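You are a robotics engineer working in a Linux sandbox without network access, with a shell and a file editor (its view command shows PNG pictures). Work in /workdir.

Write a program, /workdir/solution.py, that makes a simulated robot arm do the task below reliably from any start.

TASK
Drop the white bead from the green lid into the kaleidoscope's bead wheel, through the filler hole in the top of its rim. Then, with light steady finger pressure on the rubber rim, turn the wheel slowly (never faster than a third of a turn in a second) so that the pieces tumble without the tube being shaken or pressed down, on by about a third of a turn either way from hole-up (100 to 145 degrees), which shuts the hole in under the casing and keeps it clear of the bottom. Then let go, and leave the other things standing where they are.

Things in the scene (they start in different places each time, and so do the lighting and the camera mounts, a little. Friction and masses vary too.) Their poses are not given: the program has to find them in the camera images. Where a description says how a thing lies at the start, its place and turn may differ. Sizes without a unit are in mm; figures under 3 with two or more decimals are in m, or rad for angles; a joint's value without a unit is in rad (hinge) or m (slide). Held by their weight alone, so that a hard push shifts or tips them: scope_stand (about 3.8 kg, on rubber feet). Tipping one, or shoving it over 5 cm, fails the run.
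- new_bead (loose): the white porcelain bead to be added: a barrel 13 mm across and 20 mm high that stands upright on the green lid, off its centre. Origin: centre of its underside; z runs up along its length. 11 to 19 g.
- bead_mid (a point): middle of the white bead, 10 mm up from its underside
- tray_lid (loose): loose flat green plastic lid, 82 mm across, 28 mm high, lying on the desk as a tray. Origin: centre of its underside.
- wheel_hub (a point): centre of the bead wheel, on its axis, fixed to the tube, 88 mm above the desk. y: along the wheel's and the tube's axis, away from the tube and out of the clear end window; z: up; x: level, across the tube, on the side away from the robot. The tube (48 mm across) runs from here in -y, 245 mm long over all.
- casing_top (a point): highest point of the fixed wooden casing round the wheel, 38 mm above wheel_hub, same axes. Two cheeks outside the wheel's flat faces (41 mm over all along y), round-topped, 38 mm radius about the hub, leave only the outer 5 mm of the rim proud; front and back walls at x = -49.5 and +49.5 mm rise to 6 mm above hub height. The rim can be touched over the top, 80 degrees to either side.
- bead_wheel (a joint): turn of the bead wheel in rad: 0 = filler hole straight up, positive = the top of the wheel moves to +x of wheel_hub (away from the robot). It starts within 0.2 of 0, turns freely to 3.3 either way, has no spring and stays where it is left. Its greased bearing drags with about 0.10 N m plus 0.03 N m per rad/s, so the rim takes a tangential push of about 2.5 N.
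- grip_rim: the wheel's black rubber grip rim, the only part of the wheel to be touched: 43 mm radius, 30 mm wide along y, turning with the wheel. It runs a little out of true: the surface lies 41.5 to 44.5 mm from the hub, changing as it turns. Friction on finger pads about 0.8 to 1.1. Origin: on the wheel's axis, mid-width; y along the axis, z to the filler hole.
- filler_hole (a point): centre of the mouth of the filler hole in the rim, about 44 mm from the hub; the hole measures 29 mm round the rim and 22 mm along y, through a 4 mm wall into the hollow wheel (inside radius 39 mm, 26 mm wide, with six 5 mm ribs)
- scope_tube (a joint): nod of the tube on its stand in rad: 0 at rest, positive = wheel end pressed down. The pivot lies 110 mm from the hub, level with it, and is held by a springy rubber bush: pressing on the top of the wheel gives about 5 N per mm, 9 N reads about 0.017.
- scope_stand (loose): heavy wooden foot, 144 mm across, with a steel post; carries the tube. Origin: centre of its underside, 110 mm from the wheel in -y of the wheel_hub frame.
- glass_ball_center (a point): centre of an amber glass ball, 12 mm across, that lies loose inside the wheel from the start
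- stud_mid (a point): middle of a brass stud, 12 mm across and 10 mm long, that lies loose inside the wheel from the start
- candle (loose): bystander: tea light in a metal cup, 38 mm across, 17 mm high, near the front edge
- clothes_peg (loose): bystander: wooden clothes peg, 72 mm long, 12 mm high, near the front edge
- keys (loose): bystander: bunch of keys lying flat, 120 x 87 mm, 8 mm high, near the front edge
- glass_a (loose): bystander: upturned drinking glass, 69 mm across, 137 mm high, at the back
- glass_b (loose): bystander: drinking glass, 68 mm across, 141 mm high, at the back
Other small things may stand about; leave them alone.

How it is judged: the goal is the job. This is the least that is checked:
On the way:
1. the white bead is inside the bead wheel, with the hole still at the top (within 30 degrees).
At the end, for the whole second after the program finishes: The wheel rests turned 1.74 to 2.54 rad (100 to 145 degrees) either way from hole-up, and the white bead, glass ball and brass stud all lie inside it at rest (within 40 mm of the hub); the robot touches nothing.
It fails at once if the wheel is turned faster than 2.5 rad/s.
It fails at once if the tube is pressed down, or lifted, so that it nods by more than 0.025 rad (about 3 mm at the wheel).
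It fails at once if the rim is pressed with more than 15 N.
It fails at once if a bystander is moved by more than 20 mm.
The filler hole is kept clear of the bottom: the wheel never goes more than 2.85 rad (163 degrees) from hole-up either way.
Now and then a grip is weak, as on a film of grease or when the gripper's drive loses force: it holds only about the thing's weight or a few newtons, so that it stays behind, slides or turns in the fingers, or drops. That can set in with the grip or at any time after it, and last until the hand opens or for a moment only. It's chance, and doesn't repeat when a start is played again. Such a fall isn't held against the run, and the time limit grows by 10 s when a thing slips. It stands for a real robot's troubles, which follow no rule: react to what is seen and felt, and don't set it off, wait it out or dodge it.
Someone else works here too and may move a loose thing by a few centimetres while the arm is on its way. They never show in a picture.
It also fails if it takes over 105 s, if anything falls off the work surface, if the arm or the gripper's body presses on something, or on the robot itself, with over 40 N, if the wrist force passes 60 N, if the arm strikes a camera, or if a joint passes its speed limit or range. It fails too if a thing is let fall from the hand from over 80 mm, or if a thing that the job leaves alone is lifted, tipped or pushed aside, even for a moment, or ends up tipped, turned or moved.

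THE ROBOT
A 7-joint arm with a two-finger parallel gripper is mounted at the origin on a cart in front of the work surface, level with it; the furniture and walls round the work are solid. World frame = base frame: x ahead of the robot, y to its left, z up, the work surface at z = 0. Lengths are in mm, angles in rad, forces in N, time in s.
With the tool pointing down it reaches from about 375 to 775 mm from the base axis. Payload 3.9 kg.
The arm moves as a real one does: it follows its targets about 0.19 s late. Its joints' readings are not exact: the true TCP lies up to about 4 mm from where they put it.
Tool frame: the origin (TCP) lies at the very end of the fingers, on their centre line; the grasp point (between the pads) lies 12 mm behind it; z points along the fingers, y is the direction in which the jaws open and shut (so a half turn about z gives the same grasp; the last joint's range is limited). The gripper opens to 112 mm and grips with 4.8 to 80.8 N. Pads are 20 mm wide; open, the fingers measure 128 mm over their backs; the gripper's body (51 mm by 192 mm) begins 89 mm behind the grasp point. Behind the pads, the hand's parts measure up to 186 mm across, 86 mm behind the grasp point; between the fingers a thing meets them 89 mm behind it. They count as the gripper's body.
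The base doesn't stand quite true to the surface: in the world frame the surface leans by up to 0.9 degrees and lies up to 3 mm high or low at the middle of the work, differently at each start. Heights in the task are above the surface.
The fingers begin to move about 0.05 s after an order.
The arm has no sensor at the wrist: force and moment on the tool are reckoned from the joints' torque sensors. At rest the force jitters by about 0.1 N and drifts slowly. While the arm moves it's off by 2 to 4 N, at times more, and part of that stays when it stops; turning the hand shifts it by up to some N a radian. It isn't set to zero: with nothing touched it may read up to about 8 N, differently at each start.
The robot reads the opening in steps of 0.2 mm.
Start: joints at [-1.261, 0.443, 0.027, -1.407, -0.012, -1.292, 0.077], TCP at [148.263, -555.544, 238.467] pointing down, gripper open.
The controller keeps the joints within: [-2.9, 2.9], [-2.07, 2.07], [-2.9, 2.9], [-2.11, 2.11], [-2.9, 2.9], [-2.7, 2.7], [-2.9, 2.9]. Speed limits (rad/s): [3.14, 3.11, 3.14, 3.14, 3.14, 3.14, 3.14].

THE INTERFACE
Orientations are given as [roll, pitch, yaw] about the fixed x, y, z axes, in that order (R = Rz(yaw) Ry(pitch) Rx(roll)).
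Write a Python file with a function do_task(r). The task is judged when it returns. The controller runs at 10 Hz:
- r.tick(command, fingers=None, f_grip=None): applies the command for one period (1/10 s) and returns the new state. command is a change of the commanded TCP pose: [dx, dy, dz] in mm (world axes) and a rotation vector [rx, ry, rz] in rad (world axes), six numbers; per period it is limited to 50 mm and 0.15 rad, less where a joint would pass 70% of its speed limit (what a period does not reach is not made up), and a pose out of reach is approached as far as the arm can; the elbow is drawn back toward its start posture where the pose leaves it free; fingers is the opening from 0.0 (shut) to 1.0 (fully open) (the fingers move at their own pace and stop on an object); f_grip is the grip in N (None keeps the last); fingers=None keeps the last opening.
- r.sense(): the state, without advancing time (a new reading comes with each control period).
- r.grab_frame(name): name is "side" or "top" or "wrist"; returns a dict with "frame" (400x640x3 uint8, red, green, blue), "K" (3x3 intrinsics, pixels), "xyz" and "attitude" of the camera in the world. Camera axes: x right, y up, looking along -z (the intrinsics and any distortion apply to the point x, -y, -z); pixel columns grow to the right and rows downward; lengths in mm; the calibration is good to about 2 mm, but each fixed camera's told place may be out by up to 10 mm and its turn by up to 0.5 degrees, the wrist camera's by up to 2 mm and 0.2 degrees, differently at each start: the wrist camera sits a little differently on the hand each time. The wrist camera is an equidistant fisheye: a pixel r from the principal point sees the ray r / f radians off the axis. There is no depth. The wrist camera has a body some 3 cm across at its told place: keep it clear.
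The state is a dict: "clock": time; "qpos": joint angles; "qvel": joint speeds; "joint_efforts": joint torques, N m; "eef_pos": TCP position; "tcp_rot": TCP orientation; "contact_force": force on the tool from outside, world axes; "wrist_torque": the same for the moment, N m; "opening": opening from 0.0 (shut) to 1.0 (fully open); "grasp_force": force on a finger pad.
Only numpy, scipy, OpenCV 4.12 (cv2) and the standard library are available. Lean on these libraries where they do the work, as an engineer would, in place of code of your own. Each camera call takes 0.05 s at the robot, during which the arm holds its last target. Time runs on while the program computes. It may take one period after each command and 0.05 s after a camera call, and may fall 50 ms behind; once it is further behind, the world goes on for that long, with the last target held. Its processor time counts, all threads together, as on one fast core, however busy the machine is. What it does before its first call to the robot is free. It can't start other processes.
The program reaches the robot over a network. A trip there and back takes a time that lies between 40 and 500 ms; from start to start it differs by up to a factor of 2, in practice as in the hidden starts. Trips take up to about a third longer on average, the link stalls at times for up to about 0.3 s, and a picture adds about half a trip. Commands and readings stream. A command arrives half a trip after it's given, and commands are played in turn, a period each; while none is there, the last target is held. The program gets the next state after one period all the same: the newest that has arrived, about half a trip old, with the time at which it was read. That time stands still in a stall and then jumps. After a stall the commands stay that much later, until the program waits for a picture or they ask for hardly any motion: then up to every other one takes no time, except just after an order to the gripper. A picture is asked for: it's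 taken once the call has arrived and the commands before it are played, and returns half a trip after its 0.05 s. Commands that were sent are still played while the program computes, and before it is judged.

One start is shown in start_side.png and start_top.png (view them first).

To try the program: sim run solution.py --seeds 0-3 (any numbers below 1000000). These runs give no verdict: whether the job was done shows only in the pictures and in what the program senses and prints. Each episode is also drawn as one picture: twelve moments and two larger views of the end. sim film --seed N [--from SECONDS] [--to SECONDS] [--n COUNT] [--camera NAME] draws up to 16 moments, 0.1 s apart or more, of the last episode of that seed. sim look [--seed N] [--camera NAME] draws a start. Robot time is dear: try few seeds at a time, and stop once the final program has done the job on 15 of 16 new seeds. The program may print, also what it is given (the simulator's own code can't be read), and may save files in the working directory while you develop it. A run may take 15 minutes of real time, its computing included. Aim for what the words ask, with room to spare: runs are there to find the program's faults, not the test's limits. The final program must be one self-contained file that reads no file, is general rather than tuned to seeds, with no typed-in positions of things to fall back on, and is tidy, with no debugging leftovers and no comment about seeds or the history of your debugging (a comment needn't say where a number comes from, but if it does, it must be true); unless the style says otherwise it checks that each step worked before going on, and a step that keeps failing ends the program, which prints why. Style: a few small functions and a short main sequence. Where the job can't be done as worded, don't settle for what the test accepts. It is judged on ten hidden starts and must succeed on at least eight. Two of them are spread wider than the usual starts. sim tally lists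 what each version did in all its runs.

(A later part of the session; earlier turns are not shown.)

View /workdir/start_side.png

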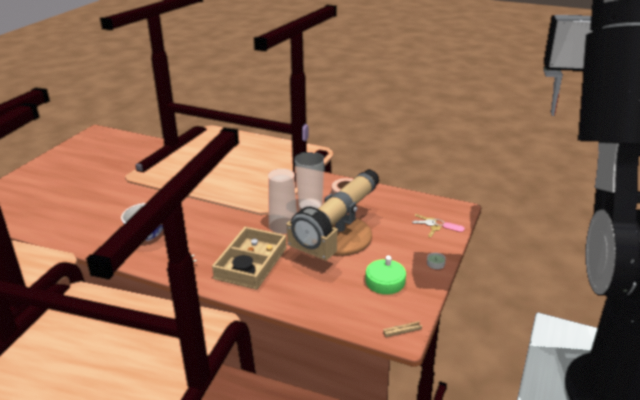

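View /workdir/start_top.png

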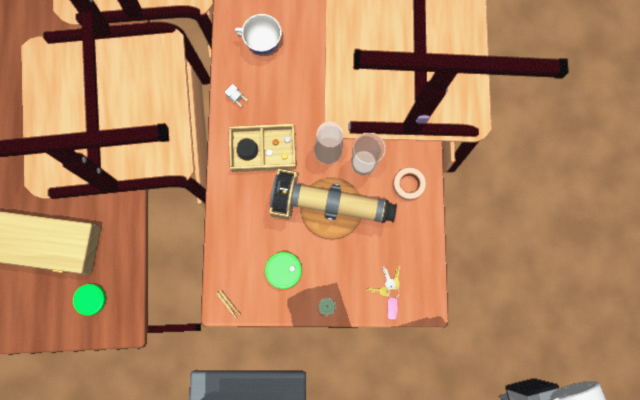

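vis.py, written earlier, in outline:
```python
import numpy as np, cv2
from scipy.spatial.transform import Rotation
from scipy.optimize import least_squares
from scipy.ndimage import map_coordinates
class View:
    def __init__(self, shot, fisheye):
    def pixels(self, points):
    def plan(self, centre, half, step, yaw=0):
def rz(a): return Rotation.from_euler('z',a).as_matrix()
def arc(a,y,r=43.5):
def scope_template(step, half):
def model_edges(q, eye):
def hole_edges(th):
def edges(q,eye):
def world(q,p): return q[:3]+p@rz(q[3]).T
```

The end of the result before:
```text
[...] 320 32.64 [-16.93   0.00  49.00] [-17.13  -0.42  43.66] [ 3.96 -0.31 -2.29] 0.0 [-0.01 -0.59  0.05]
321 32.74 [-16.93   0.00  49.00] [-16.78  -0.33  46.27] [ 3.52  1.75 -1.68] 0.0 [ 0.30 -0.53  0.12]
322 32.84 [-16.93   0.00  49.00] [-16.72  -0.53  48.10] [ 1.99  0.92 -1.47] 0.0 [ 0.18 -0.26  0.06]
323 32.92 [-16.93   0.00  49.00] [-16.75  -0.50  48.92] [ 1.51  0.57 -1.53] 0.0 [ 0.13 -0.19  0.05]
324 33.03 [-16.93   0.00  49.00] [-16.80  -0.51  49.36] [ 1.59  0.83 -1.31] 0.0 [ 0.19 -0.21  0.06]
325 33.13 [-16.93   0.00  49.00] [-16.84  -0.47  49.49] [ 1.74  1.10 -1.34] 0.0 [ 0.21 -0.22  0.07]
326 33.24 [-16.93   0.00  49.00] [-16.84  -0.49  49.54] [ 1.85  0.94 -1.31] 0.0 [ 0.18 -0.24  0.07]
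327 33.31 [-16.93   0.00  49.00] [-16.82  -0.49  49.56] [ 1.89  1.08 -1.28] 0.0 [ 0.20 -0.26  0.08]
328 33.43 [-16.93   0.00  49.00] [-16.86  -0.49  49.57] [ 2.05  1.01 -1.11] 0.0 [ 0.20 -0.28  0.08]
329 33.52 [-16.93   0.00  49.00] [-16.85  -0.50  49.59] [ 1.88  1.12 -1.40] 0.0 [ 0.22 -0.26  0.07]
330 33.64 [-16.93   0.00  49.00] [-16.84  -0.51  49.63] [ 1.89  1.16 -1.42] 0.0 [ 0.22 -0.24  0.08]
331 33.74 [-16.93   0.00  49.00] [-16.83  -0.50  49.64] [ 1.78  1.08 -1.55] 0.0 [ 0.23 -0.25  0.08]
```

```bash
cd /workdir; cat > t4.py <<'E'
from vis import *
import pickle
np.set_printoptions(precision=2,suppress=True,linewidth=200)
P,L,M=pickle.load(open('d/p2.pkl','rb'))
for c,s in L[:6]: print(s['clock'],s['eef_pos']-c)
P1,L1=pickle.load(open('d/p1.pkl','rb'))
for p in P1+P:
    if p['K'][0,0]<400: print((p['xyz']-p['st']['eef_pos'])@Rotation.from_euler('xyz',p['st']['tcp_rot']).as_matrix())
def c(p,u,v,h=80,g=.6):
    im=p['frame'][v-h:v+h,u-h:u+h,::-1]; im=(255*(im/255.)**g).astype('uint8'); return cv2.resize(im,(640,640),interpolation=cv2.INTER_CUBIC)
cv2.imwrite('d/m.png',np.hstack([c(P[0],305,220,110),c(P[1],305,110,110),c(P[3],305,220,110)]))
E
python3 t4.py; for s in $(seq 13 48); do sim look --seed $s --camera top; done >/dev/null; ls pics | wc -l;  python3 -c "
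import cv2,numpy as np
ims=[cv2.imread('pics/look_%d.png'%i)[90:350,150:470] for i in range(17,53)]
cv2.imwrite('d/m2.png',np.vstack([np.hstack(ims[i*6:i*6+6]) for i in range(6)]))"
```

View /workdir/d/m.png

View /workdir/d/m2.png

```text
0.0083 [-1.35 -0.87 -0.13]
0.1167 [-5.39 -3.33 -0.45]
0.2083 [-11.76  -7.24  -1.05]
0.2667 [-20.2  -12.47  -1.77]
0.4083 [-28.23 -18.19  -2.18]
0.525 [-34.1  -21.67  -2.48]
[  71.08   10.87 -191.24]
[  73.22   10.96 -190.76]
[  72.17   10.74 -191.03]
[  72.01   11.79 -190.95]
[  72.09   11.4  -190.42]
[  72.41   11.49 -190.79]
[  73.43   10.93 -191.07]
[  72.24   10.22 -190.57]
[  71.05   10.68 -190.84]
[  71.55   12.01 -189.4 ]
[  72.53   10.36 -191.46]
[  71.3    10.83 -190.56]
[  72.39   10.91 -190.91]
55
```

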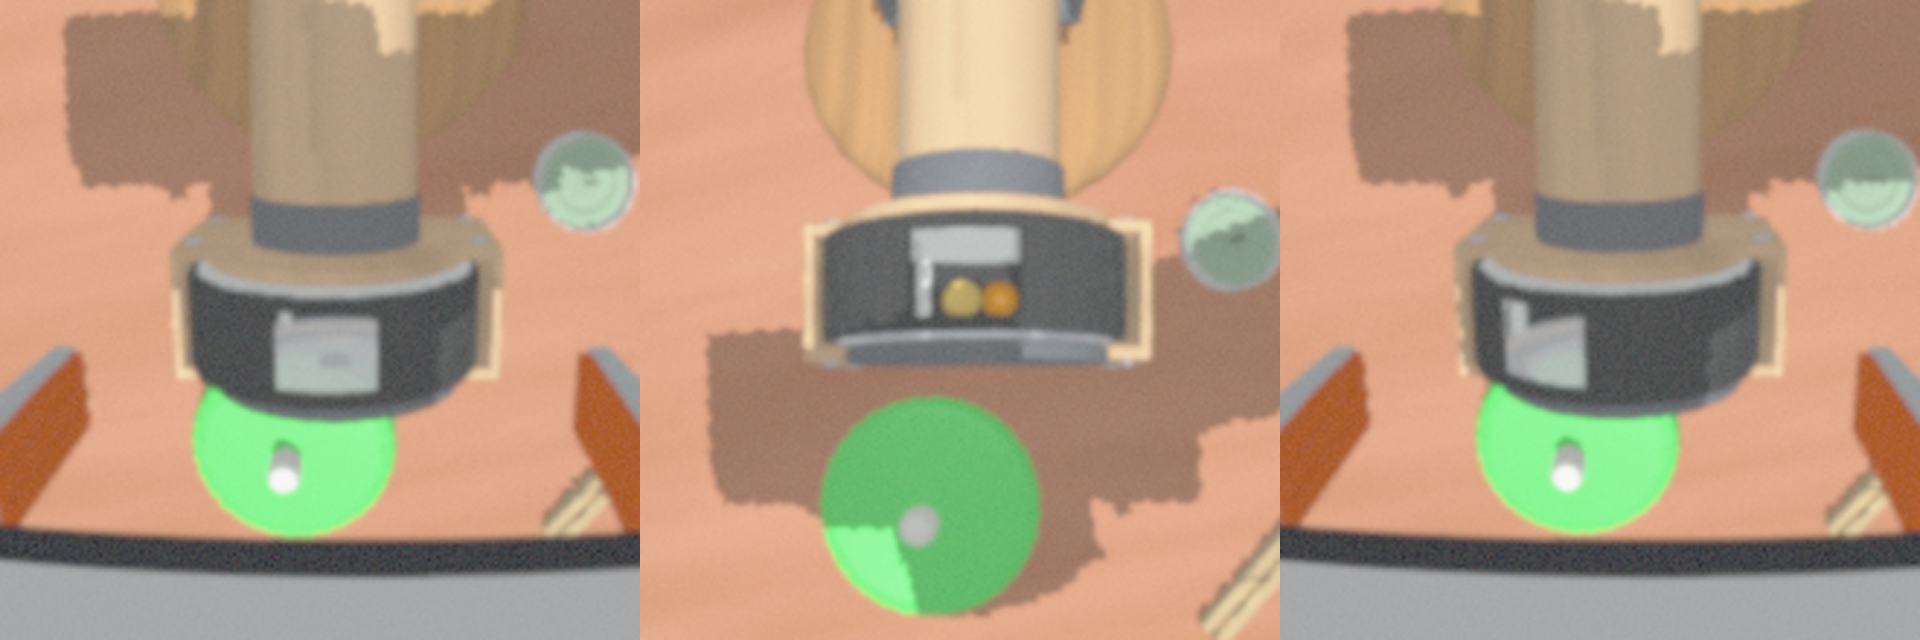

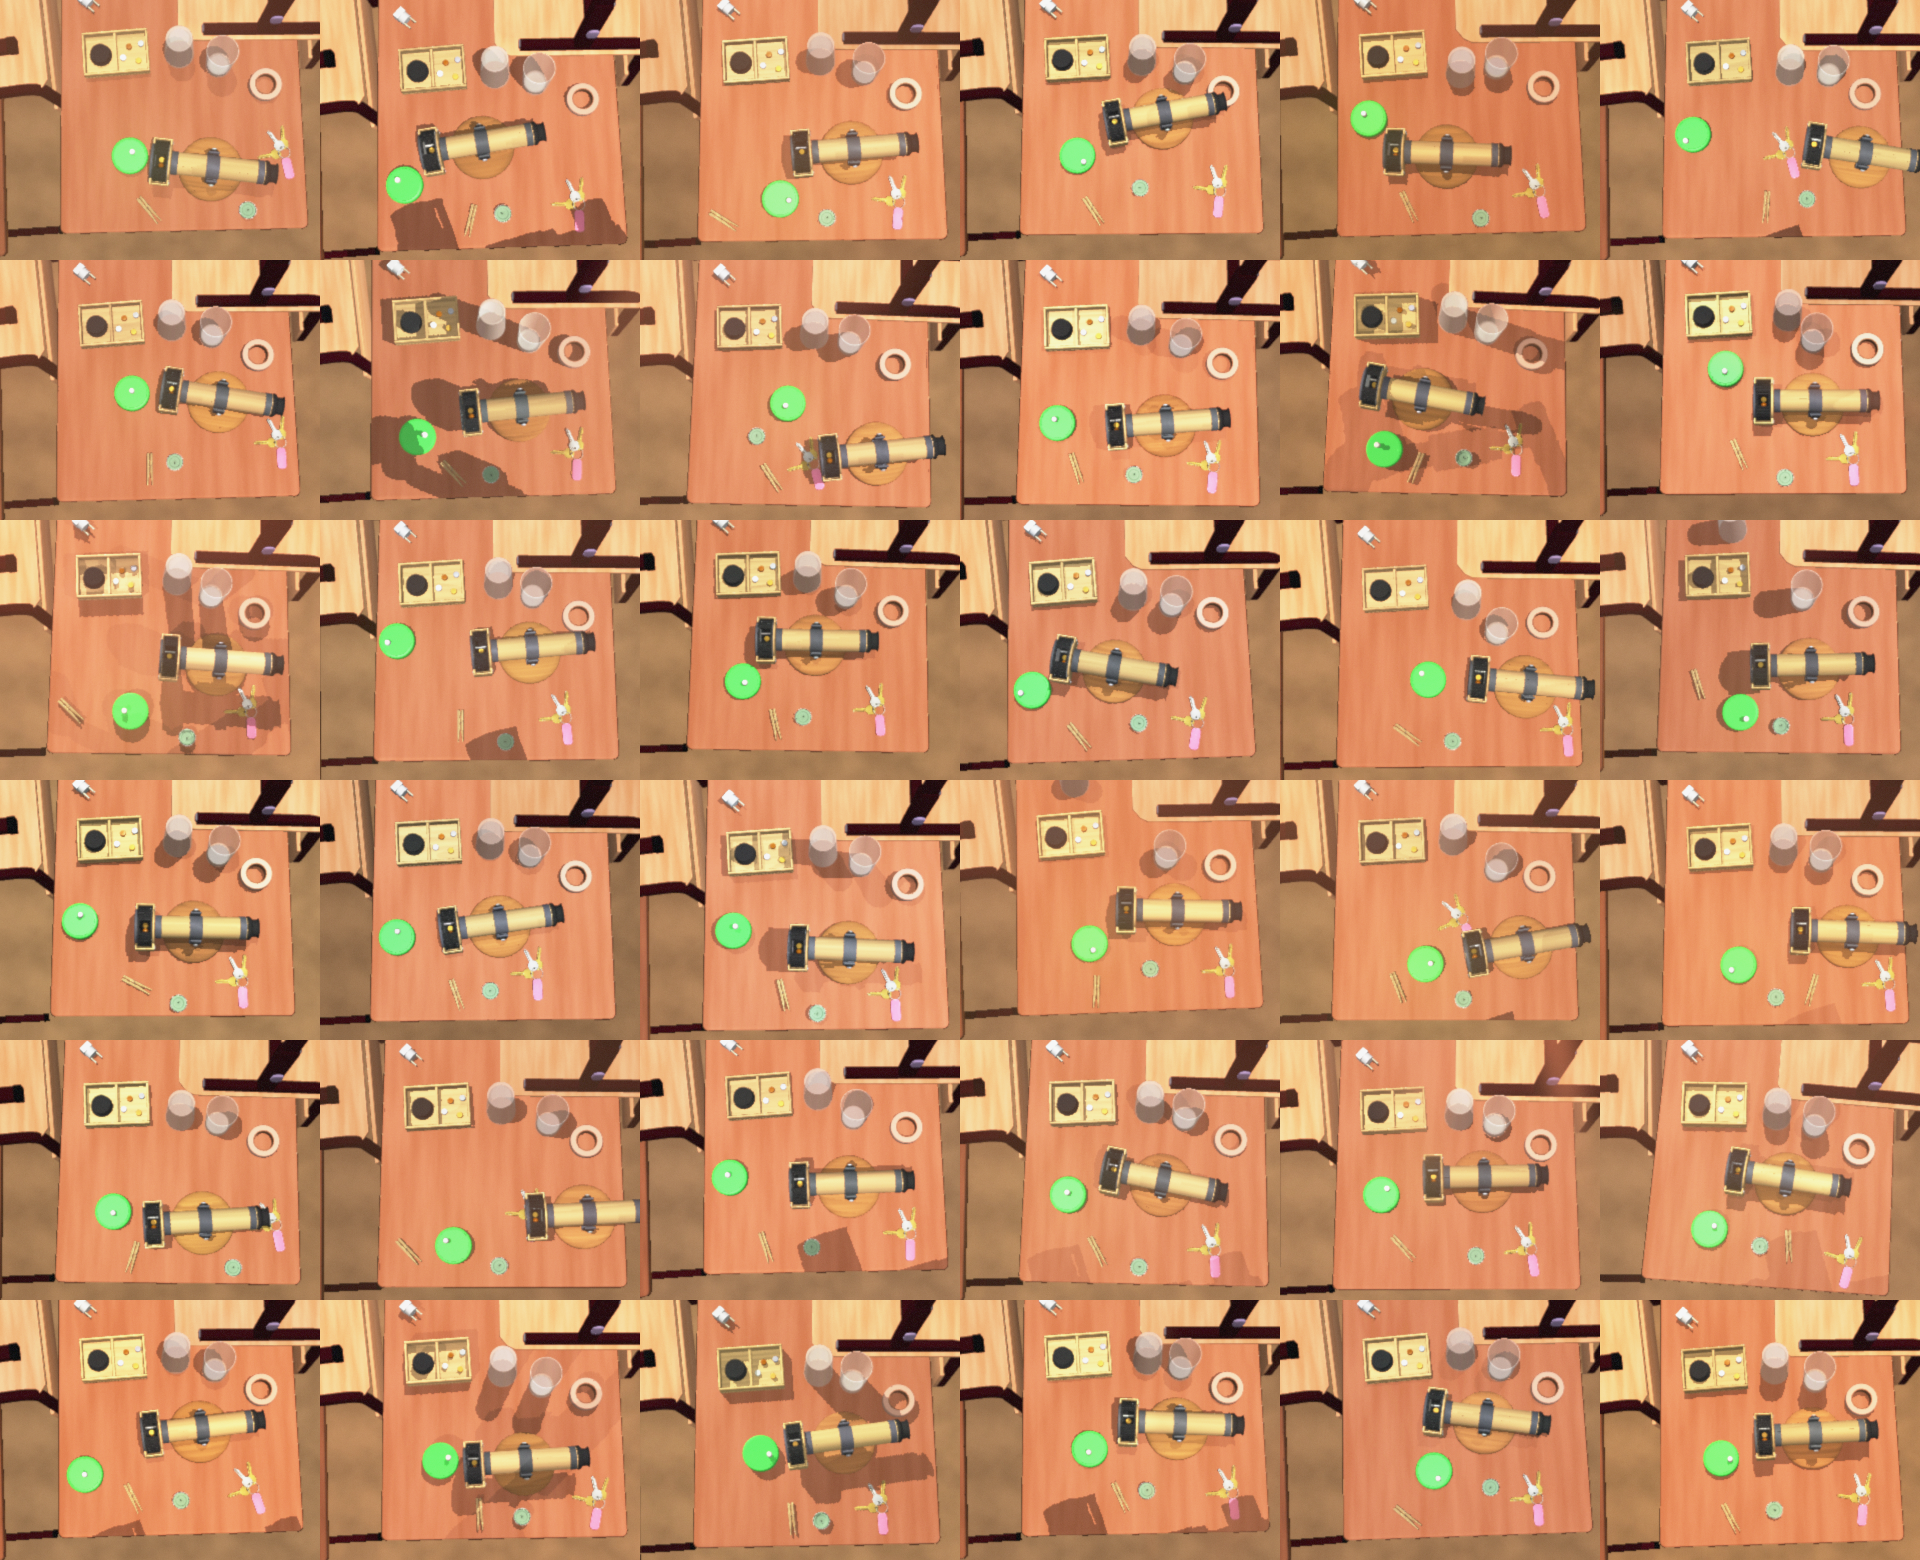

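```bash
cd /workdir; cat > solution.py <<'E'
"""Drop the white bead into the kaleidoscope's wheel, then roll the wheel a third of a turn.

Lengths are in mm, angles in rad, forces in N. The top camera finds things roughly, the wrist
camera measures them, and the pads' force reading sets the pressure on the rim.
"""
from collections import namedtuple

import cv2
import numpy as np
from scipy.ndimage import map_coordinates
from scipy.optimize import least_squares
from scipy.spatial.transform import Rotation

DT = 0.1
UP = np.array([0.0, 0.0, 1.0])

# Hand
FULL_OPENING = 112.0
PICK_OPENING = 36.0
TIP_HALF = 8.0                   # half the thickness of the shut fingertips
LENS_OUT, LENS_BACK = 73.0, 191.0  # wrist camera: along the tool's x, and behind the TCP
GRIP = 6.0

# Things
HUB_HEIGHT, LID_HEIGHT, GLASS_HEIGHT = 88.0, 28.0, 141.0
RIM_RADIUS, RIM_HALF_WIDTH = 43.0, 15.0
MOUTH_RADIUS, HOLE_HALF_ANGLE = 44.0, 0.335
BEAD_RADIUS, BEAD_LENGTH = 6.5, 20.0
TRAVEL = 80.0                    # TCP height over the hub at which a held bead clears everything

# Turning
GOAL, GOAL_SLACK = 2.14, 0.2
PRESS, DRAG = 6.0, 2.7           # normal force held on the rim, tangential force it takes
GIVE_X, GIVE_Z = 0.07, 0.27      # mm per N by which finger and wheel yield, level and vertical
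RIM_SPEED, TOUCH_SPEED = 6.0, 1.5

Bead = namedtuple("Bead", "centre heading")  # heading: yaw of its axis if lying, None if upright


class Failure(Exception):
    """A step could not be completed."""


def rz(yaw):
    return Rotation.from_euler("z", yaw).as_matrix()


def on_rim(angle, y, radius=RIM_RADIUS):
    """Points of a cylinder about the wheel's axis, in the hub frame."""
    angle, y = np.broadcast_arrays(angle, y)
    return np.stack([radius * np.sin(angle), y, radius * np.cos(angle)], -1)


class Scope(namedtuple("Scope", "hub yaw")):
    """The wheel_hub frame."""

    def world(self, local):
        return self.hub + np.asarray(local, float) @ rz(self.yaw).T

    def local(self, world):
        return (world - self.hub) @ rz(self.yaw)

    @property
    def hand_yaw(self):
        """Jaws across the tube, wrist camera over it."""
        return self.yaw - np.pi / 2


class View:
    """A picture and its camera model."""

    def __init__(self, shot, fisheye):
        self.rgb, self.fisheye = shot["frame"], fisheye
        self.eye = np.array(shot["xyz"], float)
        self.axes = Rotation.from_euler("xyz", shot["attitude"]).as_matrix() * [1, -1, -1]
        self.focal, self.centre = shot["K"][0][0], np.array(shot["K"])[:2, 2]
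        hsv = cv2.cvtColor(self.rgb, cv2.COLOR_RGB2HSV).astype(np.float32)
        self.hue, self.saturation, self.value = hsv[..., 0] * 2, hsv[..., 1] / 255, hsv[..., 2]

    def pixels(self, points):
        p = (points - self.eye) @ self.axes
        off_axis = np.hypot(p[..., 0], p[..., 1]) + 1e-9
        scale = np.arctan2(off_axis, p[..., 2]) / off_axis if self.fisheye else 1 / p[..., 2]
        return self.centre + self.focal * p[..., :2] * scale[..., None]

    def at_height(self, pixels, z):
        """Where the rays through the pixels meet a level plane."""
        p = (np.asarray(pixels, float) - self.centre) / self.focal
        off_axis = np.linalg.norm(p, axis=-1, keepdims=True) + 1e-9
        ahead = off_axis / np.tan(off_axis) if self.fisheye else np.ones_like(off_axis)
        rays = np.concatenate([p, ahead], -1) @ self.axes.T
        return self.eye + rays * (z - self.eye[2]) / rays[..., 2:]

    def sample(self, image, points):
        uv = self.pixels(points)
        return map_coordinates(image, [uv[..., 1], uv[..., 0]], np.float32, order=1, mode="nearest")


class Arm:
    """Moves the downward-pointing hand and keeps track of its commanded pose."""

    def __init__(self, robot):
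        self.robot = robot
        self.state = robot.sense()
        self.target = np.array(self.state["eef_pos"], float)
        self.yaw = self.state["tcp_rot"][2]
        self.fingers, self.grip = 1.0, GRIP

    @property
    def position(self):
        return np.asarray(self.state["eef_pos"])

    @property
    def gap(self):
        return self.state["opening"] * FULL_OPENING

    @property
    def pad_load(self):
        """Sum of the normal forces on both pads."""
        return 2 * self.state["grasp_force"]

    def step(self, target=None, yaw=None):
        """Command one period. Returns whether a new reading has come."""
        target = self.target if target is None else np.array(target, float)
        yaw = self.yaw if yaw is None else yaw
        clock = self.state["clock"]
        self.state = self.robot.tick([*(target - self.target), 0.0, 0.0, yaw - self.yaw],
                                     fingers=self.fingers, f_grip=self.grip)
        self.target, self.yaw = target, yaw
        return self.state["clock"] > clock

    def move(self, target, yaw=None, speed=220.0):
        start, start_yaw = self.target, self.yaw
        turn = 0.0 if yaw is None else yaw - start_yaw
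        seconds = max(np.linalg.norm(target - start) / speed + 0.3, abs(turn) / 0.9)
        for t in np.linspace(0, 1, int(np.ceil(seconds / DT)) + 1)[1:]:
            eased = t * t * (3 - 2 * t)
            self.step(start + eased * (target - start), start_yaw + eased * turn)

    def wait_until(self, done, seconds):
        for _ in range(round(seconds / DT)):
            self.step()
            if done():
                return True
        return False

    def settle(self, within=1.5):
        self.wait_until(lambda: np.linalg.norm(self.position - self.target) < within, 2.0)

    def trim(self):
        """At rest the readings equal the controller's target: take them as the commanded position."""
        readings = [self.position for _ in range(6) if self.step()]
        self.target = np.median(readings[-3:] or [self.position], axis=0)

    def set_gap(self, gap, grip=GRIP):
        self.fingers, self.grip = gap / FULL_OPENING, grip

    def look(self):
        for _ in range(4):
            self.step()
        view = View(self.robot.grab_frame("wrist"), fisheye=True)
        self.step()
        return view


# ---------------------------------------------------------------- seeing the kaleidoscope

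def grid(xs, ys):
    x, y = np.meshgrid(xs, ys, indexing="ij")
    return np.stack([x, y, np.zeros_like(x)], -1)


def match_scope(view, around, reach, yaws, length, step):
    """Template-match the dark wheel and `length` of banded tube in plan views about a point."""
    xs, ys = np.arange(-54.0, 55, step), np.arange(-length, 24.0, step)
    x, y, _ = np.abs(grid(xs, ys)).transpose(2, 0, 1)
    template = np.full(x.shape, 120, np.float32)
    template[(x < 24) & (y > 20)] = 180
    template[(x < 24) & (((y > 20) & (y < 35)) | (abs(y - 110) < 13) | (y > 208))] = 70
    template[(x < RIM_RADIUS) & (y < RIM_HALF_WIDTH)] = 35
    margin = step * round(reach / step)
    plan = grid(np.arange(xs[0] - margin, 55 + margin, step), np.arange(ys[0] - margin, 24 + margin, step))
    best = (-1.0, None)
    for yaw in yaws:
        frame = Scope(around, yaw)
        image = view.sample(view.rgb[..., 1], frame.world(plan + 25 * UP))
        _, score, _, (col, row) = cv2.minMaxLoc(cv2.matchTemplate(image, template, cv2.TM_CCOEFF_NORMED))
        if score > best[0]:
            best = (score, Scope(frame.world([row * step - margin, col * step - margin, 0]), yaw))
    if best[0] < 0.4:
        raise Failure("the kaleidoscope is not to be seen")
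    return best[1]


def rim_outline(scope, eye, grow=0.0):
    """Points on the rim's outline as seen from `eye`, moved outward by `grow`."""
    x, _, z = scope.local(eye)
    round_rim, along = np.linspace(-1.1, 1.1, 23), np.linspace(-11, 11, 12)
    parts = []
    for side in (-1, 1):
        grazing = np.arctan2(x, z) + side * np.arccos(RIM_RADIUS / np.hypot(x, z))
        parts += [on_rim(round_rim, side * (RIM_HALF_WIDTH + grow)), on_rim(grazing, along, RIM_RADIUS + grow)]
    return scope.world(np.vstack(parts))


def find_edges(view, scope, reach):
    """Search across the expected outline for the step from black rubber to something lighter."""
    expected = view.pixels(rim_outline(scope, view.eye))
    normals = view.pixels(rim_outline(scope, view.eye, 1.0)) - expected
    normals /= np.linalg.norm(normals, axis=1, keepdims=True)
    offsets = np.arange(-reach - 1, reach + 1.01, 0.25)
    uv = expected[:, None] + normals[:, None] * offsets[:, None]
    profile = map_coordinates(cv2.GaussianBlur(view.value, (0, 0), 0.7), [uv[..., 1], uv[..., 0]], order=1)
    rise = np.diff(np.sqrt(profile)[:, ::1], axis=1)
    rise = np.sqrt(profile[:, 8:]) - np.sqrt(profile[:, :-8])
    peak = rise.argmax(1)
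    found = (rise.max(1) > 0.6) & (peak > 0) & (peak < rise.shape[1] - 1)
    return expected + normals * offsets[4 + peak, None], normals, found


def fit_scope(views, scope):
    """Fit the hub frame to the rim's outline. With a single view the height is kept."""
    def shifted(change):
        return Scope(scope.hub + [change[0], change[1], change[3] if len(views) > 1 else 0], scope.yaw + change[2] / 50)

    def misfit(change, edges):
        return np.concatenate([((view.pixels(rim_outline(shifted(change), view.eye)) - uv) * normals).sum(1)[found]
                               for view, (uv, normals, found) in zip(views, edges)])

    change = np.zeros(4 if len(views) > 1 else 3)
    for reach in (7, 5, 3, 2):
        edges = [find_edges(view, shifted(change), reach) for view in views]
        if sum(found.sum() for _, _, found in edges) < 30 * len(views):
            return None
        fit = least_squares(misfit, change, args=(edges,), loss="cauchy", f_scale=reach / 4, max_nfev=8)
        change = fit.x
    return shifted(change) if (abs(fit.fun) < 1).sum() > 35 * len(views) else None


def hole_span(view, scope):
    """Angles between which the wheel's pale inside shows through the rim, or None."""
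    x, _, z = scope.local(view.eye)
    angles = np.arange(-1.45, 1.45, 0.01)
    angles = angles[abs(angles - np.arctan2(x, z)) < 1.2]
    band = view.sample(view.value, scope.world(on_rim(angles[:, None], np.arange(-7.0, 8))))
    profile = np.percentile(band, 75, axis=1)
    rubber, palest = np.median(profile), profile.max()
    if palest < rubber + 35:
        return None
    pale = angles[profile > rubber + 0.4 * (palest - rubber)]
    return pale.min(), pale.max()


def hole_angle(view, scope):
    """The wheel's turn, or None if the hole is out of sight."""
    span = hole_span(view, scope)
    if span is None:
        return None
    x, _, z = scope.local(view.eye)
    facing = np.arctan2(x, z)
    middle = np.mean(span)
    if abs(middle - facing) < 0.4:
        return middle
    return span[0] + HOLE_HALF_ANGLE if middle > facing else span[1] - HOLE_HALF_ANGLE


def survey_scope(arm, scope):
    """Measure the hub frame and the wheel's turn from overhead and from along the tube."""
    for _ in range(3):
        arm.move(scope.world([0, 90, TRAVEL]), scope.hand_yaw)
        overhead = arm.look()
        scope = match_scope(overhead, scope.hub, 60, scope.yaw + np.arange(-0.2, 0.21, 0.04), 130, 1.5)
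        arm.move(scope.world([0, -10, TRAVEL]), scope.hand_yaw)
        oblique = arm.look()
        fitted = fit_scope([overhead, oblique], scope)
        turn = hole_angle(oblique, fitted) if fitted else None
        if turn is not None:
            return fitted, turn
    raise Failure("the wheel and its filler hole could not be measured")


# ---------------------------------------------------------------- seeing the bead

def blobs(mask, smallest):
    """Pixel coordinates of each connected part of a mask."""
    count, labels, stats, _ = cv2.connectedComponentsWithStats(mask.astype(np.uint8), connectivity=4)
    return [np.argwhere(labels == i)[:, ::-1] for i in range(1, count) if stats[i, cv2.CC_STAT_AREA] >= smallest]


def find_lid(top, scope):
    """Centre of the green lid that shares the desk with the kaleidoscope."""
    green = (abs(top.hue - 125) < 25) & (top.saturation > 0.33) & (top.value > 60)
    lids = [top.at_height(blob.mean(0), LID_HEIGHT) for blob in blobs(green, 500)]
    lids = [lid for lid in lids if np.hypot(*lid[:2]) < 800 and np.linalg.norm(lid - scope.hub) < 420]
    if not lids:
        raise Failure("the green lid is not to be seen")
    return min(lids, key=lambda lid: np.linalg.norm(lid - scope.hub))


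def find_glasses(top):
    """Points at glass height over every broad colourless patch."""
    pale = ((top.saturation < 0.4) & (top.value > 70) & (abs(top.hue - 125) > 60)).astype(np.uint8)
    pale = cv2.morphologyEx(pale, cv2.MORPH_OPEN, cv2.getStructuringElement(cv2.MORPH_ELLIPSE, (17, 17)))
    return top.at_height(np.argwhere(pale[::2, ::2])[:, ::-1] * 2, GLASS_HEIGHT)


def bead_outline(view, bead):
    """Mean and covariance of the pixels that the bead would cover."""
    ring = on_rim(np.linspace(0, 2 * np.pi, 16)[:, None], np.array([-0.5, 0.5]) * BEAD_LENGTH, BEAD_RADIUS).reshape(-1, 3)
    ring = ring[:, [0, 2, 1]] if bead.heading is None else ring @ rz(bead.heading - np.pi / 2).T
    m = cv2.moments(cv2.convexHull(view.pixels(bead.centre + ring).astype(np.float32)))
    return m["m00"], np.array([[m["mu20"], m["mu11"]], [m["mu11"], m["mu02"]]]) / m["m00"]


def spot_bead(view, near, reach):
    """Pixels of the white blob of the bead's size that lies nearest a point, or None."""
    white = (view.saturation < 0.25) & (view.value > 85)
    best, best_distance = None, reach
    for blob in blobs(white, 50):
        centre = view.at_height(blob.mean(0), near[2])
        distance = np.linalg.norm(centre - near)
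        if distance < best_distance:
            area = bead_outline(view, Bead(centre, None))[0]
            if 0.55 * area < len(blob) < 2.4 * area:
                best, best_distance = blob, distance
    return best


def measure_bead(sightings, near):
    """Place and posture of the bead from (view, blob) pairs, or None if they disagree."""
    fit = least_squares(lambda p: np.concatenate([view.pixels(p) - blob.mean(0) for view, blob in sightings]), near)
    if abs(fit.fun).max() > 2.0:
        return None
    postures = [Bead(fit.x, heading) for heading in [None, *np.arange(0, np.pi, 0.05)]]
    return min(postures, key=lambda bead: sum(np.linalg.norm(bead_outline(view, bead)[1] - np.cov(blob.T))
                                              for view, blob in sightings))


# ---------------------------------------------------------------- picking and dropping the bead

def scope_surface(scope):
    """Points on the top of the casing, the wheel and the tube."""
    wheel = grid(np.linspace(-49.5, 49.5, 23), np.linspace(-21, 24, 10)).reshape(-1, 3)
    wheel[:, 2] = np.sqrt(np.maximum(45 ** 2 - wheel[:, 0] ** 2, 36))
    tube = grid(np.linspace(-33, 33, 7), np.linspace(-245, -25, 45)).reshape(-1, 3) + 28 * UP
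    return scope.world(np.vstack([wheel, tube]))


def clearance(tcp, yaw, obstacles):
    """Least room round the fingers, the hand's body and the camera's line of sight to the TCP."""
    u, v, h = ((obstacles - tcp) @ rz(yaw)).T
    fingers = np.maximum(abs(u) - 13, abs(v) - PICK_OPENING / 2 - TIP_HALF - 0.16 * h)
    body = np.max([abs(u) - 26, abs(v) - 96, 98 - h], axis=0)
    sight = np.max([-u, u - 4 - h * LENS_OUT / LENS_BACK, abs(v) - 10], axis=0)
    return np.min([fingers, body, sight])


def choose_yaw(tcp, yaws, obstacles, preferred):
    """The hand's yaw with ample room and, after that, the least turning."""
    yaws = [yaw for yaw in yaws if abs(yaw - np.arctan2(tcp[1], tcp[0])) < 2.6]
    return max(yaws, key=lambda yaw: min(clearance(tcp, yaw, obstacles), 14) - 2 * abs(yaw - preferred))


def grasp_point(bead):
    """TCP for holding the bead by its top 8 mm, or a lying one just below its axis."""
    return bead.centre + (BEAD_LENGTH / 2 - 8 if bead.heading is None else -3.0) * UP


def holding(arm):
    return 2 * BEAD_RADIUS - 2.5 < arm.gap < BEAD_LENGTH + 2.5


def rise(arm, scope):
    arm.move(np.r_[arm.target[:2], scope.hub[2] + TRAVEL])


def pick_bead(arm, scope, near, obstacles):
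    """Look twice, grip and lift. Returns the bead as it was gripped, or None."""
    yaws = scope.hand_yaw + np.arange(-6, 19) * np.pi / 12
    yaw = choose_yaw(near, yaws, obstacles, scope.hand_yaw)
    arm.set_gap(PICK_OPENING)
    arm.move(np.r_[near[:2], scope.hub[2] + TRAVEL] - rz(yaw) @ [LENS_OUT + 10, 0, 0], yaw)
    first = arm.look()
    blob = spot_bead(first, near, 90)
    if blob is None:
        return None
    sightings = [(first, blob)]
    near = first.at_height(blob.mean(0), near[2])
    yaw = choose_yaw(near, yaws, obstacles, yaw)
    arm.move(np.r_[near[:2], arm.target[2]], yaw)
    arm.move(near + 32 * UP, speed=150)
    second = arm.look()
    blob = spot_bead(second, near, 15)
    bead = None if blob is None else measure_bead(sightings + [(second, blob)], near)
    print("bead", bead, near, yaw, clearance(near, yaw, obstacles), scope.hub[2] - 50)
    if bead is not None:
        arm.move(grasp_point(bead) + 14 * UP, speed=80)
        arm.move(grasp_point(bead), speed=40)
        arm.settle(1.0)
        arm.set_gap(0)
        arm.wait_until(lambda: arm.pad_load > GRIP or arm.gap < 5, 3.0)
        arm.step()
    rise(arm, scope)
    return bead


def drop_bead(arm, scope, turn, bead):
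    arm.move(scope.world([0, 55, TRAVEL]), scope.hand_yaw)
    view = arm.look()
    new = fit_scope([view], scope)
    print("recheck", scope.local(new.hub), new.yaw - scope.yaw, arm.gap)
    if not holding(arm):
        return False
    mouth = scope.world(on_rim(turn, 0.0, MOUTH_RADIUS - 4))
    mouth[2] = scope.hub[2] + MOUTH_RADIUS
    arm.move(mouth + 22 * UP)
    arm.settle(1.0)
    arm.look()
    arm.move(mouth + 2.5 * UP, speed=12)
    arm.settle(1.0)
    arm.look()
    arm.set_gap(24)
    arm.wait_until(lambda: arm.gap > 22, 2.0)
    rise(arm, scope)
    arm.move(scope.world([0, 75, TRAVEL - 15]))
    arm.look()
    return True


# ---------------------------------------------------------------- turning the wheel

def tip_place(roll, radius):
    """Hub-frame TCP of the shut fingers after rolling the wheel by `roll` from the top.

    The flat of the tip drives the wheel like a rack; beyond it, a corner rides round with the rim.
    """
    flat = np.clip(roll * RIM_RADIUS, -TIP_HALF, TIP_HALF)
    return on_rim(roll - flat / RIM_RADIUS, 0.0, radius) + [flat, 0, 0]


def tip_contact(local):
    """Angle of the contact from the top, and the tip's distance from the hub there."""
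    x = local[0] - np.clip(local[0], -TIP_HALF, TIP_HALF)
    return np.arctan2(x, local[2]), np.hypot(x, local[2])


def give(angle, press, drag):
    """How far finger and wheel yield along the rim's normal."""
    s, c = np.sin(angle), np.cos(angle)
    return press * (GIVE_X * s * s + GIVE_Z * c * c) + drag * (GIVE_Z - GIVE_X) * s * c


def touch_rim(arm, scope, roll):
    """Creep onto the rim. Returns the radius at which the tip meets it."""
    radius = RIM_RADIUS + 4.5
    arm.move(scope.world(tip_place(roll, radius + 12)))
    arm.wait_until(lambda: arm.gap < 1, 3.0)
    arm.move(scope.world(tip_place(roll, radius)), speed=25)
    fresh = True
    while arm.pad_load < 0.4:
        if radius < RIM_RADIUS - 6:
            raise Failure("the fingers did not meet the rim")
        radius -= TOUCH_SPEED * DT * fresh
        fresh = arm.step(scope.world(tip_place(roll, radius)))
    angle, distance = tip_contact(scope.local(arm.position))
    return distance + give(angle, arm.pad_load, 0.0)


def stroke(arm, scope, start, end):
    """Roll the wheel by end - start under steady pressure, and lift off."""
    arm.set_gap(0, grip=20.0)
    surface = touch_rim(arm, scope, start)
    print("touch", surface, arm.state["clock"])
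    way = np.sign(end - start)
    roll, speed, fresh, ticks = start, 0.0, True, 0
    while (end - roll) * way > 1e-3:
        ticks += 1
        angle, distance = tip_contact(scope.local(arm.position))
        drag = way * DRAG * min(1.0, abs(roll - start) * RIM_RADIUS / 1.5)
        if fresh and arm.pad_load > 0.4:
            surface += 0.35 * (distance + give(angle, arm.pad_load, drag) - surface)
        elif fresh:
            surface -= TOUCH_SPEED * DT
        if surface < RIM_RADIUS - 7 or ticks > 300:
            raise Failure("the fingers lost the rim")
        if ticks > 5:
            speed = min(speed + 0.5, RIM_SPEED, 1.5 + 2 * abs(end - roll) * RIM_RADIUS)
        roll += way * min(speed * DT / RIM_RADIUS, abs(end - roll))
        angle = tip_contact(tip_place(roll, RIM_RADIUS))[0]
        fresh = arm.step(scope.world(tip_place(roll, surface - give(angle, PRESS, drag))))
    arm.move(scope.world(tip_place(end, surface + 8)), speed=20)
    rise(arm, scope)


def read_turn(arm, scope, way):
    """Look at the side of the wheel that the hole is moving to."""
    arm.move(scope.world([way * 50, 15, TRAVEL]))
    view = arm.look()
    print(hole_span(view, scope))
    return hole_angle(view, scope)


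def turn_wheel(arm, scope, turn):
    way = 1.0 if turn > 0 else -1.0
    start = turn - way * (HOLE_HALF_ANGLE + 0.15 + TIP_HALF / RIM_RADIUS)
    stroke(arm, scope, start, start + way * GOAL / 2 - turn)
    turn = read_turn(arm, scope, way)
    print("turn", turn)
    rest = way * GOAL - turn
    stroke(arm, scope, -rest / 2, rest / 2)
    print("turn", read_turn(arm, scope, way))


def do_task(r):
    arm = Arm(r)
    try:
        top = View(r.grab_frame("top"), fisheye=False)
        rough = match_scope(top, np.array([550.0, -150.0, HUB_HEIGHT]), 270, np.arange(-0.7, 0.71, 0.05), 240, 4.0)
        lid = find_lid(top, rough)
        arm.trim()
        scope, turn = survey_scope(arm, rough)
        print(rough, scope, turn, arm.state["clock"])
        shift = scope.hub - rough.hub
        obstacles = np.vstack([scope_surface(scope), find_glasses(top) + shift])
        bead = pick_bead(arm, scope, lid + shift + BEAD_LENGTH / 2 * UP, obstacles)
        if bead is None or not drop_bead(arm, scope, turn, bead):
            raise Failure("no bead")
        turn_wheel(arm, scope, turn)
    except Failure as why:
        print("Stopped:", why)
E
cat > rec.txt <<'E'

_inner = do_task
def do_task(r):
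    import pickle, time
    class P:
        def __init__(s): s.log=[]; s.pics=[]; s.c=np.zeros(3)
        def sense(s): return r.sense()
        def tick(s,c,**k):
            st=r.tick(c,**k); s.c=s.c+np.array(c[:3]); s.log.append((s.c,k,st))
            return st
        def grab_frame(s,n):
            f=r.grab_frame(n); s.pics.append(dict(f,name=n,i=len(s.log))); return f
    p=P(); name='d/r_%d.pkl'%(time.time()*1e3%1e9); print(name)
    try: _inner(p)
    finally: pickle.dump((p.pics,p.log),open(name,'wb'))
E
cat > go.sh <<'E'
cat solution.py rec.txt > dev.py; sim run dev.py --seeds $1
E
cat > t5.py <<'E'
from solution import *
import pickle,glob,time
o=pickle.load(open(glob.glob('d/start*')[0],'rb'))['top']
ims=[]
for i in range(5,53):
    im=cv2.imread('pics/look_%d.png'%i); top=View(dict(o,frame=im[...,::-1].copy()),False)
    t=time.time();rough = match_scope(top, np.array([550.0, -150.0, HUB_HEIGHT]), 270, np.arange(-0.7, 0.71, 0.05), 240, 4.0);t=time.time()-t
    lid=find_lid(top,rough)
    for p in top.pixels(find_glasses(top)): im[int(round(p[1])),int(round(p[0]))]=(255,0,0)
    a,b,c=[tuple(p) for p in top.pixels(np.vstack([rough.world([[0,0,25],[0,-230,25]]),lid])).astype(int)]
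    cv2.line(im,a,b,(0,0,255),1);cv2.circle(im,c,3,(0,0,255),-1);ims.append(im[100:340,180:450])
print(t)
cv2.imwrite('d/m.png',np.vstack([np.hstack(ims[i*8:i*8+8]) for i in range(6)]))
P,L,M=pickle.load(open('d/p2.pkl','rb'));V=[View(p,True) for p in P]
s=match_scope(V[1],np.array([480,-90,88.]),60,np.arange(-.35,.06,.04),130,1.5);print(s);t=time.time();s=fit_scope(V[:2],s);print(s,time.time()-t,hole_span(V[0],s),hole_span(V[3],s),hole_angle(V[3],s))
print(measure_bead([(v,spot_bead(v,np.array([510,-40,42.]),90)) for v in V[:2]],np.array([510,-40,42.])))
E
python3 t5.py
```

View /workdir/d/m.png

```text
0.08771586418151855
Scope(hub=array([ 470.99180282, -105.06991651,   88.        ]), yaw=np.float64(-0.19000000000000006))
Scope(hub=array([ 471.82909442, -103.28290001,   93.10145532]), yaw=np.float64(-0.18515315786338515)) 0.0645744800567627 (np.float64(-0.31999999999999895), np.float64(0.3000000000000016)) (np.float64(0.14000000000000146), np.float64(0.710000000000002)) 0.4750000000000015
Bead(centre=array([507.28093668, -30.57348926,  45.37833105]), heading=None)
```

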